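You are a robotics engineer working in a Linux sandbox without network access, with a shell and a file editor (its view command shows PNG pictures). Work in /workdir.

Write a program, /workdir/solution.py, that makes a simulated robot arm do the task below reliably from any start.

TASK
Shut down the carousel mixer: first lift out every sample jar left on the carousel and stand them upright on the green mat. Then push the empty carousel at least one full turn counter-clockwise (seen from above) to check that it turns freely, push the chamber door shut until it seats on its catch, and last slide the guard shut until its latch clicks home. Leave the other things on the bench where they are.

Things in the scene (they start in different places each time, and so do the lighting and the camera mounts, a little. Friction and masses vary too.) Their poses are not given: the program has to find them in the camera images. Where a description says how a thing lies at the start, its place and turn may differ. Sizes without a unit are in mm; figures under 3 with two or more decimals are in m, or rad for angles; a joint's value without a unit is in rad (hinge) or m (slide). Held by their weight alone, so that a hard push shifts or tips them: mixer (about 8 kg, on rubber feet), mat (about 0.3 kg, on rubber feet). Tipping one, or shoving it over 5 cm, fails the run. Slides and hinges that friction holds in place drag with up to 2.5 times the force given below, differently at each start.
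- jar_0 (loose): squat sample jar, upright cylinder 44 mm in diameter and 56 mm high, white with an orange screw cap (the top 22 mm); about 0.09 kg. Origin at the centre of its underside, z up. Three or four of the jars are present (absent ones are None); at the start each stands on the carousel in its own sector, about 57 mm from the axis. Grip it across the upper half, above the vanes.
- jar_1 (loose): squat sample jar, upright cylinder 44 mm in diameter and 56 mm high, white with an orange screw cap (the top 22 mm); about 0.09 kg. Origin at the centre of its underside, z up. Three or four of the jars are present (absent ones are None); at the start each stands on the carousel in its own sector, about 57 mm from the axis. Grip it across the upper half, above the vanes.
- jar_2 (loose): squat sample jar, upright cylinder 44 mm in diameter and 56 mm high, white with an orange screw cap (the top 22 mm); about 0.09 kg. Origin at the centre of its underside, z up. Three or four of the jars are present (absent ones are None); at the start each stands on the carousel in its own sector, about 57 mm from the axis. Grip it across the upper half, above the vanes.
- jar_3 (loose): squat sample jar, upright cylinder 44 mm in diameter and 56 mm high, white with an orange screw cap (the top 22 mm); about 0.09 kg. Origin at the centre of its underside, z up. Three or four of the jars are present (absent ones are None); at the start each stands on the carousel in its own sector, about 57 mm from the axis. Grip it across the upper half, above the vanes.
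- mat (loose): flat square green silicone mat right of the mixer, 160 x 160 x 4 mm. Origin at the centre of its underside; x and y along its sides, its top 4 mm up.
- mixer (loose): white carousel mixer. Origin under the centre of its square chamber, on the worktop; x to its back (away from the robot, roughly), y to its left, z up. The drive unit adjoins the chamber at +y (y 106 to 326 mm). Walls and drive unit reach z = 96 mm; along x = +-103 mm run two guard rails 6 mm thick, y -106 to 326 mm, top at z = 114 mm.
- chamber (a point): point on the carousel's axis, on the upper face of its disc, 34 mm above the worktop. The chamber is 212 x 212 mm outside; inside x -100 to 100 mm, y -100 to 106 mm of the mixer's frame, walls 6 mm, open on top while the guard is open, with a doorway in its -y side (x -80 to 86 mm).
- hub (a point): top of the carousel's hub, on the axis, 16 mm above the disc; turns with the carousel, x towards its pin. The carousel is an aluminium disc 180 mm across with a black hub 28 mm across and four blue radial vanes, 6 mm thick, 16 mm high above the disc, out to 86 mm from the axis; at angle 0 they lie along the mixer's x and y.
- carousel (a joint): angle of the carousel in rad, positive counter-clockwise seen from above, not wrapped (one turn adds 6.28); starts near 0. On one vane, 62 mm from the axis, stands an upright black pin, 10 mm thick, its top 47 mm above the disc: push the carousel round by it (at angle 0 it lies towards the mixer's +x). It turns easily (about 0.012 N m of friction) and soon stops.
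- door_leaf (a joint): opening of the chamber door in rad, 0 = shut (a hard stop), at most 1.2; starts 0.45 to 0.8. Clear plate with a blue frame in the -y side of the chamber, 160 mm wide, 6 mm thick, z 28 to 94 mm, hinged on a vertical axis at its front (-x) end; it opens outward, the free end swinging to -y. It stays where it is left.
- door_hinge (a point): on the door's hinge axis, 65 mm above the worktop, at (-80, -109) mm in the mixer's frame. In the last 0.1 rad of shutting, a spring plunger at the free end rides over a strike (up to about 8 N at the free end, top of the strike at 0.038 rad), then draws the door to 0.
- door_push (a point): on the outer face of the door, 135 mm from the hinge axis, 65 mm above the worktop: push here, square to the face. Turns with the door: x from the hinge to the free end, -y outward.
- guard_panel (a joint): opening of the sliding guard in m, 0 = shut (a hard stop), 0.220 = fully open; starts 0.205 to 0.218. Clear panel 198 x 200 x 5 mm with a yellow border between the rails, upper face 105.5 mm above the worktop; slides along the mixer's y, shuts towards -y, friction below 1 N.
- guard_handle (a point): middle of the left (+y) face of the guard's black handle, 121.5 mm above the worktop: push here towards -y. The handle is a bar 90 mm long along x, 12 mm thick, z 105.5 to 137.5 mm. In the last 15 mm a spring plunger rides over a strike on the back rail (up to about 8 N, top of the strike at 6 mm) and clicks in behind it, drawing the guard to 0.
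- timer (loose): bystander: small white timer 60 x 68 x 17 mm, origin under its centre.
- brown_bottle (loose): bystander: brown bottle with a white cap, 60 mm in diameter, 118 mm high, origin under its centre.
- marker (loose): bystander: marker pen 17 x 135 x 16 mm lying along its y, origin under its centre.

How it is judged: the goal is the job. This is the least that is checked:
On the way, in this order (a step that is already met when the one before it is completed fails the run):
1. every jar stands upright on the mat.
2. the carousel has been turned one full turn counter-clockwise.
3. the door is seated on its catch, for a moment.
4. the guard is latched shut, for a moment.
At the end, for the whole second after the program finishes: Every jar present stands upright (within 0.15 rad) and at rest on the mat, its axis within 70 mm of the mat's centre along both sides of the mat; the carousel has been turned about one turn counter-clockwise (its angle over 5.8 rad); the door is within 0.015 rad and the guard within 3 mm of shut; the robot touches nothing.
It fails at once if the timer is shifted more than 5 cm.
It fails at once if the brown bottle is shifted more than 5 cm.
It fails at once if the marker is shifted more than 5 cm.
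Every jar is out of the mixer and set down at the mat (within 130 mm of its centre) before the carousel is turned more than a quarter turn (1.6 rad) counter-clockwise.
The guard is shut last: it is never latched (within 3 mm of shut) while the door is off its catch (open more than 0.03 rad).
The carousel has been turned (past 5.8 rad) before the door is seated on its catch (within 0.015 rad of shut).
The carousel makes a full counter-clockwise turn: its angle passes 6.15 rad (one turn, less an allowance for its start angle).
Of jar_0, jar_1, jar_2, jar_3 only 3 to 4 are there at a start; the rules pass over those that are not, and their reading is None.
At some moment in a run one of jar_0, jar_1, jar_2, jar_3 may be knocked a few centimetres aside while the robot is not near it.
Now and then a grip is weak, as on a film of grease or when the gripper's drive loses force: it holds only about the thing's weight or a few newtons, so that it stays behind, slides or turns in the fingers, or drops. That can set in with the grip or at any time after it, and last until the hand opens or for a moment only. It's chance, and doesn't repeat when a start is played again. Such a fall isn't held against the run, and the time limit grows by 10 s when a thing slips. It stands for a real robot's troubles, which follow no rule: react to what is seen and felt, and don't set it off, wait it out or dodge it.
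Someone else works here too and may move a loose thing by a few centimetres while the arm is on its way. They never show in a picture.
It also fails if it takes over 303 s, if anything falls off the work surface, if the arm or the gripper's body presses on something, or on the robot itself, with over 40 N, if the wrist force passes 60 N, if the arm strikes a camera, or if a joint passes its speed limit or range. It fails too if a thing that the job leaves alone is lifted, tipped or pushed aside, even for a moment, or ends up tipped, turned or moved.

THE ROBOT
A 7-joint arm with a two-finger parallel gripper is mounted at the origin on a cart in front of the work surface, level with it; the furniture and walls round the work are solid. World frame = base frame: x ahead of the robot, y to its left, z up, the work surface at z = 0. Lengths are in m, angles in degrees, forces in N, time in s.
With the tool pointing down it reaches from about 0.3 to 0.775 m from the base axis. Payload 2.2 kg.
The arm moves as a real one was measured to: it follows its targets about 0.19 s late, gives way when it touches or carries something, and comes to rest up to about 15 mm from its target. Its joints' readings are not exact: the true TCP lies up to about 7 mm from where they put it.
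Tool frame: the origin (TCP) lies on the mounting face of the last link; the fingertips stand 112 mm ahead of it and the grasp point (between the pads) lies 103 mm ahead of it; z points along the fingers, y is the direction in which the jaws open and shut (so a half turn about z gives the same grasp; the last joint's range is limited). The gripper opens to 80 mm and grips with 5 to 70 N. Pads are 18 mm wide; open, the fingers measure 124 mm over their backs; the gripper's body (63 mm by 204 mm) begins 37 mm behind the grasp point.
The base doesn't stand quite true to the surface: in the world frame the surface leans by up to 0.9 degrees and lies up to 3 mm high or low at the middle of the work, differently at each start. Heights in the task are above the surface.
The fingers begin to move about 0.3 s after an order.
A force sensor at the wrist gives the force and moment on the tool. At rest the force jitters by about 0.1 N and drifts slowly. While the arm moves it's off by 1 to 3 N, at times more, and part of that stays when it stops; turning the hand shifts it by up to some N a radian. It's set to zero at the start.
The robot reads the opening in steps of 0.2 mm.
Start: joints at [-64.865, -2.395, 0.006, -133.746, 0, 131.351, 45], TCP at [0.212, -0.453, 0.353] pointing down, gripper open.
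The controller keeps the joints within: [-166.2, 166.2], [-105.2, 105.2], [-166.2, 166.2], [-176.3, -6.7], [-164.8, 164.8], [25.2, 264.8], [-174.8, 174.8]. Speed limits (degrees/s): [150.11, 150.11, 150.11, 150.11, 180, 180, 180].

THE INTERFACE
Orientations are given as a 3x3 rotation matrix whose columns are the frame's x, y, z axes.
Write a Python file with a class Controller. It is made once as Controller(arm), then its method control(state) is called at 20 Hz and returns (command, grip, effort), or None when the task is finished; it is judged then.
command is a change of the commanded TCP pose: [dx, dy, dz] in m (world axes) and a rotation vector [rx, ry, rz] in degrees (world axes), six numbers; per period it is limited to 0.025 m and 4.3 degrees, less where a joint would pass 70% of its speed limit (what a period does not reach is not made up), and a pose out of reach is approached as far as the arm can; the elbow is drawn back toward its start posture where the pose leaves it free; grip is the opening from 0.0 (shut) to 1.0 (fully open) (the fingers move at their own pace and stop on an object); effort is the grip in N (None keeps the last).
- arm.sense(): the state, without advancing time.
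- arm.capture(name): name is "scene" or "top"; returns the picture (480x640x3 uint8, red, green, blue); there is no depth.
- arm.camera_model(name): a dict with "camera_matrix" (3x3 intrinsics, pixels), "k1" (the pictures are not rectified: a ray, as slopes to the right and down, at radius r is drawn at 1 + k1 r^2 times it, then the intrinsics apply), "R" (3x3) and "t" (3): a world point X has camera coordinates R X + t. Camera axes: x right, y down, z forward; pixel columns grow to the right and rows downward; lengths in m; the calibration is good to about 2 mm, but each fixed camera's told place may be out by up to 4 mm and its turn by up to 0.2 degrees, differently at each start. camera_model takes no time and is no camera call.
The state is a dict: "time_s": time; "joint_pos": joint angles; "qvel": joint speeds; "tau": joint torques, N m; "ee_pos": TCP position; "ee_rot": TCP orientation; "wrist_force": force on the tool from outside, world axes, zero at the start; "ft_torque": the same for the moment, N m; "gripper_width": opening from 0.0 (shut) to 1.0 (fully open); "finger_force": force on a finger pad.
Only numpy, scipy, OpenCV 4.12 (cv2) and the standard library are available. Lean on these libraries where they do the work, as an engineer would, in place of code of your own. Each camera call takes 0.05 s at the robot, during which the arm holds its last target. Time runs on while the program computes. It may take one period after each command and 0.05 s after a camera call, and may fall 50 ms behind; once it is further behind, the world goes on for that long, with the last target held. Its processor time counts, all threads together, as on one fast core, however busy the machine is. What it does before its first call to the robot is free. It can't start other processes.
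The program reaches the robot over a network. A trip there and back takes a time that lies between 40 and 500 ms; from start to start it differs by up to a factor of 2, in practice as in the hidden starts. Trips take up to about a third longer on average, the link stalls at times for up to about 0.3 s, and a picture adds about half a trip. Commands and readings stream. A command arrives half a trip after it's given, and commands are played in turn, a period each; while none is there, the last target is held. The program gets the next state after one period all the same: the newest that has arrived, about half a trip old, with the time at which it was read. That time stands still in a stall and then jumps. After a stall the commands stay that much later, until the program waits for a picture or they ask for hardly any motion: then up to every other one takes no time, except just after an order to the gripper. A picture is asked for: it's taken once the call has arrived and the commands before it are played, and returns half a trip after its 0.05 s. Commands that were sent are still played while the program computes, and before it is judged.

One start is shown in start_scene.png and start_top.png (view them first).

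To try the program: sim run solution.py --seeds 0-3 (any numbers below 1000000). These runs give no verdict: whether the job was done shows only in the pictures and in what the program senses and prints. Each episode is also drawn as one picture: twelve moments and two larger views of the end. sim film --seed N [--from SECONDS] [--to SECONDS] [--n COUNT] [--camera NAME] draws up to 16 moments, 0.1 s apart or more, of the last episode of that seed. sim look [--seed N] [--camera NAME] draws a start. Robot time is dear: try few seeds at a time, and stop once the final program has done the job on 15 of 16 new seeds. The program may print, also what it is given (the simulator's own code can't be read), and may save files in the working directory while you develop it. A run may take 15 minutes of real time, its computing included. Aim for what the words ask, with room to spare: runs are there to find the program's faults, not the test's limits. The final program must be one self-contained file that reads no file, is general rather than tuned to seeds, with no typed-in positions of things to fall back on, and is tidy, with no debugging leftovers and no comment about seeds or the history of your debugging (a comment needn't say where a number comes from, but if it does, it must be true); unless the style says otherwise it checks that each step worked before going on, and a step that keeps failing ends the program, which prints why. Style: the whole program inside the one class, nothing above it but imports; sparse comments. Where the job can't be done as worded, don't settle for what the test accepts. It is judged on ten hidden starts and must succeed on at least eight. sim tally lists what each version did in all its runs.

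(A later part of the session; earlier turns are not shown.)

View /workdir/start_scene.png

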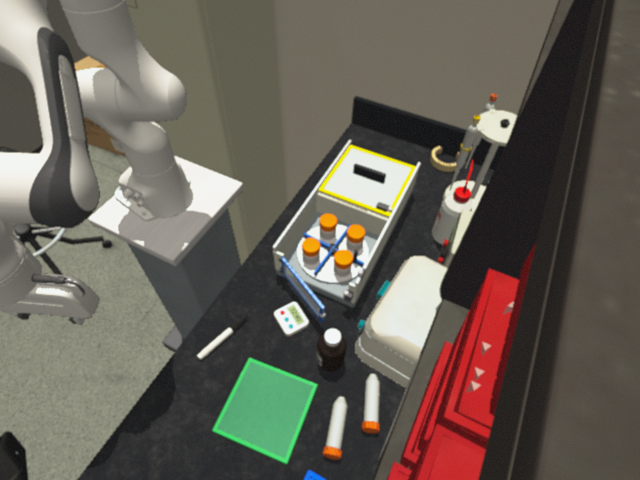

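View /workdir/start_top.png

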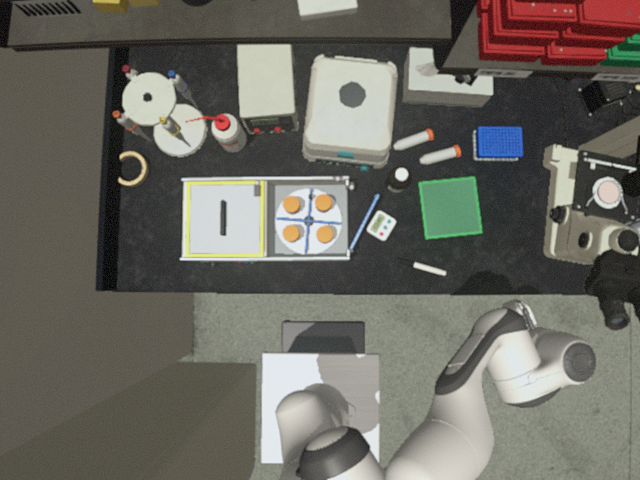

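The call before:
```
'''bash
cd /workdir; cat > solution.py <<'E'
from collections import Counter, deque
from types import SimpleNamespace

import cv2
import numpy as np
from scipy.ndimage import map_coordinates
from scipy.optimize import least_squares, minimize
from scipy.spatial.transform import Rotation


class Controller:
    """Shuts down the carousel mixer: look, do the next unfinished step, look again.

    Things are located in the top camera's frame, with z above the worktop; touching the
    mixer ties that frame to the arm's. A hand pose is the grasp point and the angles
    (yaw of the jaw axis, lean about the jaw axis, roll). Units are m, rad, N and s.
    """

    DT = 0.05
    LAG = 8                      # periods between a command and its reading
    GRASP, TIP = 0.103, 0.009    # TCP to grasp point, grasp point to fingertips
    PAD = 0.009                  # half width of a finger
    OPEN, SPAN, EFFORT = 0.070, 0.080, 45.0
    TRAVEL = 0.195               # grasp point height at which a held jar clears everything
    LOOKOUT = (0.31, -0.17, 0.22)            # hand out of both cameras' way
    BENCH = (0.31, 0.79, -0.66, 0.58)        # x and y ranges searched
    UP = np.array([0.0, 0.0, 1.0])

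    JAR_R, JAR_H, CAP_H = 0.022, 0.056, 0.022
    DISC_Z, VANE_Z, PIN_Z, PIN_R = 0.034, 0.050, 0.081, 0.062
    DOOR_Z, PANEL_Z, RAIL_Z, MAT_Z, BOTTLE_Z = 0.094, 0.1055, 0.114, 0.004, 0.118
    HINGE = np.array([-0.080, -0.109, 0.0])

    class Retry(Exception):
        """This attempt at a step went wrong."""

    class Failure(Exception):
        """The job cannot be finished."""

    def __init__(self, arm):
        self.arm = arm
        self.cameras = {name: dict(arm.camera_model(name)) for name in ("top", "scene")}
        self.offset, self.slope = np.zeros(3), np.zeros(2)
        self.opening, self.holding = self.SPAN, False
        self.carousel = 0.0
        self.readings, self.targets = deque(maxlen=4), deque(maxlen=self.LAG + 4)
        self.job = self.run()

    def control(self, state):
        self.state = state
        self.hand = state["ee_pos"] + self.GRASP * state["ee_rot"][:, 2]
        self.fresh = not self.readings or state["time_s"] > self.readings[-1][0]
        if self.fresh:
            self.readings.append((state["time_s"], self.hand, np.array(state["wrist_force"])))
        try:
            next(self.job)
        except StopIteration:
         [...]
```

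View /workdir/m.png

```text
0 [ 0.5224  0.1303 -0.1227] g 0.2150 c 0.064 d 0.734 [ 0.5466 -0.3019  0.1556] [ 0.574 -0.147] T 0.92 0.36 0.17 0.04 2 scene mat [ 0.0006 -0.0001  0.001 ]
     True [0.0369 0.0439 0.079 ] 0.94 0.97 [-0.9915  0.0118] z 0.085 yaw -135 room 0.0100
     True [ 0.0421 -0.0393  0.079 ] 0.94 0.96 [-0.7705  0.2358] z 0.074 yaw -83 room 0.0056
     True [-0.0428  0.0431  0.079 ] 0.94 0.98 [-0.8557  1.554 ] z 0.081 yaw -128 room 0.0078
     True [-0.0405 -0.0443  0.079 ] 0.93 0.94 [ 0.0787 -0.6101] z 0.074 yaw -90 room 0.0101
1 [0.5145 0.1284 0.0634] g 0.2158 c -0.031 d 0.634 [ 0.5302 -0.3537  0.1275] [ 0.586 -0.192] T 0.79 0.28 0.12 0.04 7 scene mat [ 0.0003 -0.     -0.0012]
     True [0.0407 0.0397 0.079 ] 0.96 0.99 [-0.019   0.8865] z 0.085 yaw -131 room 0.0100
     True [ 0.0444 -0.0358  0.079 ] 0.95 0.99 [0.657  0.3203] z 0.085 yaw -56 room 0.0058
     True [-0.0414 -0.0377  0.079 ] 0.95 0.97 [-0.3043 -0.8187] z 0.074 yaw -94 room 0.0187
2 [ 0.5186  0.0431 -0.1061] g 0.2086 c 0.020 d 0.738 [ 0.528  -0.403   0.0278] [ 0.616 -0.18 ] T 0.53 0.23 0.12 0.04 2 scene mat [ 0.0011 -0.      0.0056]
     True [-0.0392  0.0444  0.079 ] 0.95 0.97 [-1.3846  1.1904] z 0.081 yaw -136 room 0.0080
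     True [ 0.0429 -0.042   0.079 ] 0.95 0.92 [-1.1998 -0.5091] z 0.074 yaw -84 room 0.0058
     True [-0.0422 -0.0423  0.079 ] 0.94 0.94 [-0.2109 -0.5742] z 0.074 yaw -91 room 0.0099
3 [ 0.5211  0.1064 -0.0012] g 0.2120 c -0.079 d 0.562 [ 0.5413 -0.3138 -0.0571] [ 0.583 -0.156] T 0.87 0.51 0.13 0.05 3 scene mat [0.0004 0.0002 0.0063]
     True [0.0409 0.0404 0.079 ] 0.92 0.97 [-0.6875  1.0634] z 0.085 yaw -127 room 0.0100
     True [-0.0369  0.0382  0.079 ] 0.91 0.97 [-0.1784  0.7402] z 0.081 yaw -135 room 0.0080
     True [-0.0421 -0.0437  0.079 ] 0.90 0.94 [ 0.2367 -1.6234] z 0.081 yaw -127 room 0.0080
4 [ 0.5149  0.1007 -0.1109] g 0.2154 c 0.026 d 0.550 [ 0.5069 -0.3336  0.1974] [ 0.598 -0.174] T 1.46 1.09 0.13 0.06 4 scene mat [0.001  0.     0.0066]
     True [ 0.037  -0.0399  0.079 ] 0.87 0.91 [ 0.072  -0.6328] z 0.074 yaw -91 room 0.0035
     True [-0.0415  0.0441  0.079 ] 0.87 0.95 [-1.5355  0.6785] z 0.081 yaw -46 room 0.0077
     True [0.0394 0.0401 0.079 ] 0.87 0.95 [-0.5065  0.2463] z 0.085 yaw -129 room 0.0100
5 [ 0.5163  0.0799 -0.0697] g 0.2102 c -0.086 d 0.610 [ 0.5078 -0.4144  0.0701] [ 0.565 -0.207] T 1.44 1.11 0.12 0.04 2 scene mat [0.002  0.0001 0.0131]
     True [-0.0432 -0.0396  0.079 ] 0.87 0.89 [-2.1167 -0.9357] z 0.074 yaw -94 room 0.0171
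     True [ 0.0368 -0.0383  0.079 ] 0.87 0.93 [-1.7471 -0.1781] z 0.085 yaw -56 room 0.0080
     True [0.0379 0.04   0.079 ] 0.87 0.93 [-2.2372  2.1033] z 0.085 yaw -131 room 0.0100
6 [ 0.5456  0.1399 -0.0478] g 0.2151 c 0.097 d 0.706 [ 0.558  -0.2925 -0.2268] [ 0.592 -0.147] T 1.80 1.37 0.17 0.05 3 scene mat [-0.     -0.0001  0.0026]
     True [-0.0375  0.0366  0.079 ] 0.87 0.95 [-0.9693  0.8403] z 0.081 yaw -140 room 0.0080
     True [0.0431 0.0374 0.079 ] 0.87 0.96 [ 0.5391 -0.3398] z 0.085 yaw -132 room 0.0072
     True [ 0.0401 -0.0379  0.079 ] 0.87 0.95 [ 0.171  -0.3062] z 0.078 yaw -147 room 0.0020
     True [-0.0408 -0.0392  0.079 ] 0.86 0.93 [ 0.7068 -0.2818] z 0.081 yaw -132 room 0.0080
7 [ 0.5115  0.126  -0.0739] g 0.2063 c -0.038 d 0.750 [ 0.5416 -0.3405 -0.0977] [ 0.577 -0.174] T 1.74 1.39 0.18 0.04 3 scene mat [-0.0001  0.0001  0.0028]
     True [ 0.0362 -0.0446  0.079 ] 0.88 0.93 [ 0.2145 -0.6881] z 0.074 yaw -86 room 0.0049
     True [-0.0403  0.044   0.079 ] 0.87 0.96 [-0.167   1.1792] z 0.081 yaw -131 room 0.0080
     True [0.0376 0.0385 0.079 ] 0.87 0.95 [0.8086 0.7324] z 0.085 yaw -138 room 0.0092
     True [-0.0366 -0.0433  0.079 ] 0.85 0.91 [ 0.453  -0.7961] z 0.074 yaw -101 room 0.0085
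8 [0.508  0.1541 0.0326] g 0.2114 c 0.078 d 0.566 [ 0.5274 -0.3543 -0.1283] [ 0.58  -0.189] T 1.75 1.39 0.18 0.04 3 scene mat [-0.     -0.0001 -0.0025]
     True [-0.0393 -0.0376  0.079 ] 0.88 0.94 [ 1.34   -1.0489] z 0.081 yaw -137 room 0.0080
     True [ 0.0383 -0.0441  0.079 ] 0.87 0.95 [-0.0099 -1.3361] z 0.074 yaw -84 room 0.0033
     True [0.0383 0.0375 0.079 ] 0.87 0.98 [-0.2778  0.9658] z 0.085 yaw -137 room 0.0093
     True [-0.041   0.0374  0.079 ] 0.87 0.97 [-0.5579  0.5936] z 0.081 yaw -129 room 0.0080
9 [0.5088 0.0634 0.0294] g 0.2162 c 0.047 d 0.794 [ 0.534 -0.397  0.   ] [ 0.637 -0.216] T 1.79 1.41 0.20 0.05 2 scene mat [-0.001  0.     0.   ]
     True [-0.0386 -0.0424  0.079 ] 0.88 0.95 [ 0.3636 -0.0175] z 0.081 yaw -137 room 0.0080
     True [-0.0382  0.0393  0.079 ] 0.88 0.97 [-0.7459  0.3367] z 0.081 yaw -137 room 0.0080
     True [0.0361 0.0364 0.079 ] 0.88 0.97 [0.2747 0.4156] z 0.085 yaw -137 room 0.0100
     True [ 0.0437 -0.0362  0.079 ] 0.88 0.97 [ 0.5682 -0.6073] z 0.078 yaw -47 room 0.0020
10 [ 0.5296  0.1256 -0.0958] g 0.2146 c 0.010 d 0.482 [ 0.5484 -0.3074  0.1651] [ 0.568 -0.156] T 0.57 0.25 0.12 0.04 4 scene mat [ 0.0003  0.0002 -0.0044]
     True [0.039  0.0416 0.079 ] 0.92 0.98 [0. 0.] z 0.085 yaw -130 room 0.0100
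     True [ 0.044  -0.0392  0.079 ] 0.92 0.97 [ 0.5131 -1.3388] z 0.074 yaw -85 room 0.0031
     True [-0.0366  0.0375  0.079 ] 0.91 0.98 [-0.4787  1.3746] z 0.074 yaw -92 room 0.0072
11 [ 0.5072  0.135  -0.1161] g 0.2055 c -0.067 d 0.802 [ 0.5251 -0.2939 -0.0599] [ 0.538 -0.15 ] T 0.64 0.25 0.17 0.05 4 scene mat [-0.0001  0.0001 -0.0035]
     True [0.0413 0.043  0.079 ] 0.97 0.98 [0.5029 0.1946] z 0.085 yaw -128 room 0.0090
     True [ 0.0414 -0.0404  0.079 ] 0.96 0.97 [-0.3633  0.4277] z 0.074 yaw -83 room 0.0049
     True [-0.0377  0.0428  0.079 ] 0.96 0.99 [ 0.5823 -0.605 ] z 0.081 yaw -136 room 0.0080
     True [-0.0392 -0.0356  0.079 ] 0.95 0.96 [ 0.3164 -0.6387] z 0.081 yaw -136 room 0.0080
12 [ 0.5147  0.1081 -0.0865] g 0.2140 c -0.027 d 0.486 [ 0.5269 -0.3586 -0.2504] [ 0.589 -0.222] T 1.48 1.13 0.13 0.05 3 scene mat [-0.0003 -0.0001  0.0055]
     True [0.0405 0.0373 0.079 ] 0.87 0.92 [0.2246 1.8659] z 0.085 yaw -130 room 0.0100
     True [ 0.0424 -0.0436  0.079 ] 0.87 0.92 [0.9474 0.1428] z 0.074 yaw -85 room 0.0031
     True [-0.0433 -0.0382  0.079 ] 0.87 0.86 [ 0.601  -1.7666] z 0.074 yaw -93 room 0.0169
13 [ 0.5406  0.1364 -0.0722] g 0.2142 c -0.080 d 0.822 [ 0.5285 -0.3214 -0.1049] [ 0.604 -0.183] T 1.47 1.11 0.13 0.04 4 scene mat [ 0.0004  0.0001 -0.0038]
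     True [0.0432 0.0377 0.079 ] 0.89 0.97 [-0.3877 -0.0763] z 0.085 yaw -131 room 0.0080
     True [ 0.0408 -0.0378  0.079 ] 0.89 0.97 [-0.2571 -0.2066] z 0.085 yaw -63 room 0.0053
     True [-0.0408  0.0407  0.079 ] 0.88 0.97 [-0.3457  0.8701] z 0.081 yaw -131 room 0.0080
14 [0.4948 0.0609 0.0553] g 0.2151 c 0.027 d 0.602 [ 0.5157 -0.3838  0.127 ] [ 0.583 -0.219] T 0.54 0.24 0.13 0.04 5 scene mat [ 0.0003  0.0001 -0.0026]
     True [0.0378 0.0421 0.079 ] 0.95 0.97 [-0.0337  0.8588] z 0.085 yaw -138 room 0.0091
     True [ 0.0405 -0.0381  0.079 ] 0.94 0.96 [-0.3524  0.245 ] z 0.074 yaw -86 room 0.0029
     True [-0.0408 -0.0399  0.079 ] 0.94 0.93 [-0.4688 -0.6094] z 0.074 yaw -93 room 0.0183
15 [ 0.519   0.1167 -0.1141] g 0.2151 c 0.017 d 0.534 [ 0.5269 -0.3583  0.1419] [ 0.628 -0.225] T 1.44 1.14 0.14 0.05 3 scene mat [ 0.0002 -0.0001 -0.0033]
     True [0.0428 0.0415 0.079 ] 0.87 0.96 [-0.7341  1.055 ] z 0.085 yaw -128 room 0.0097
     True [ 0.0437 -0.038   0.079 ] 0.85 0.93 [-0.3926  0.0146] z 0.087 yaw -61 room 0.0100
     True [-0.037  -0.0411  0.079 ] 0.84 0.90 [ 0.7004 -1.1304] z 0.074 yaw -91 room 0.0189
```

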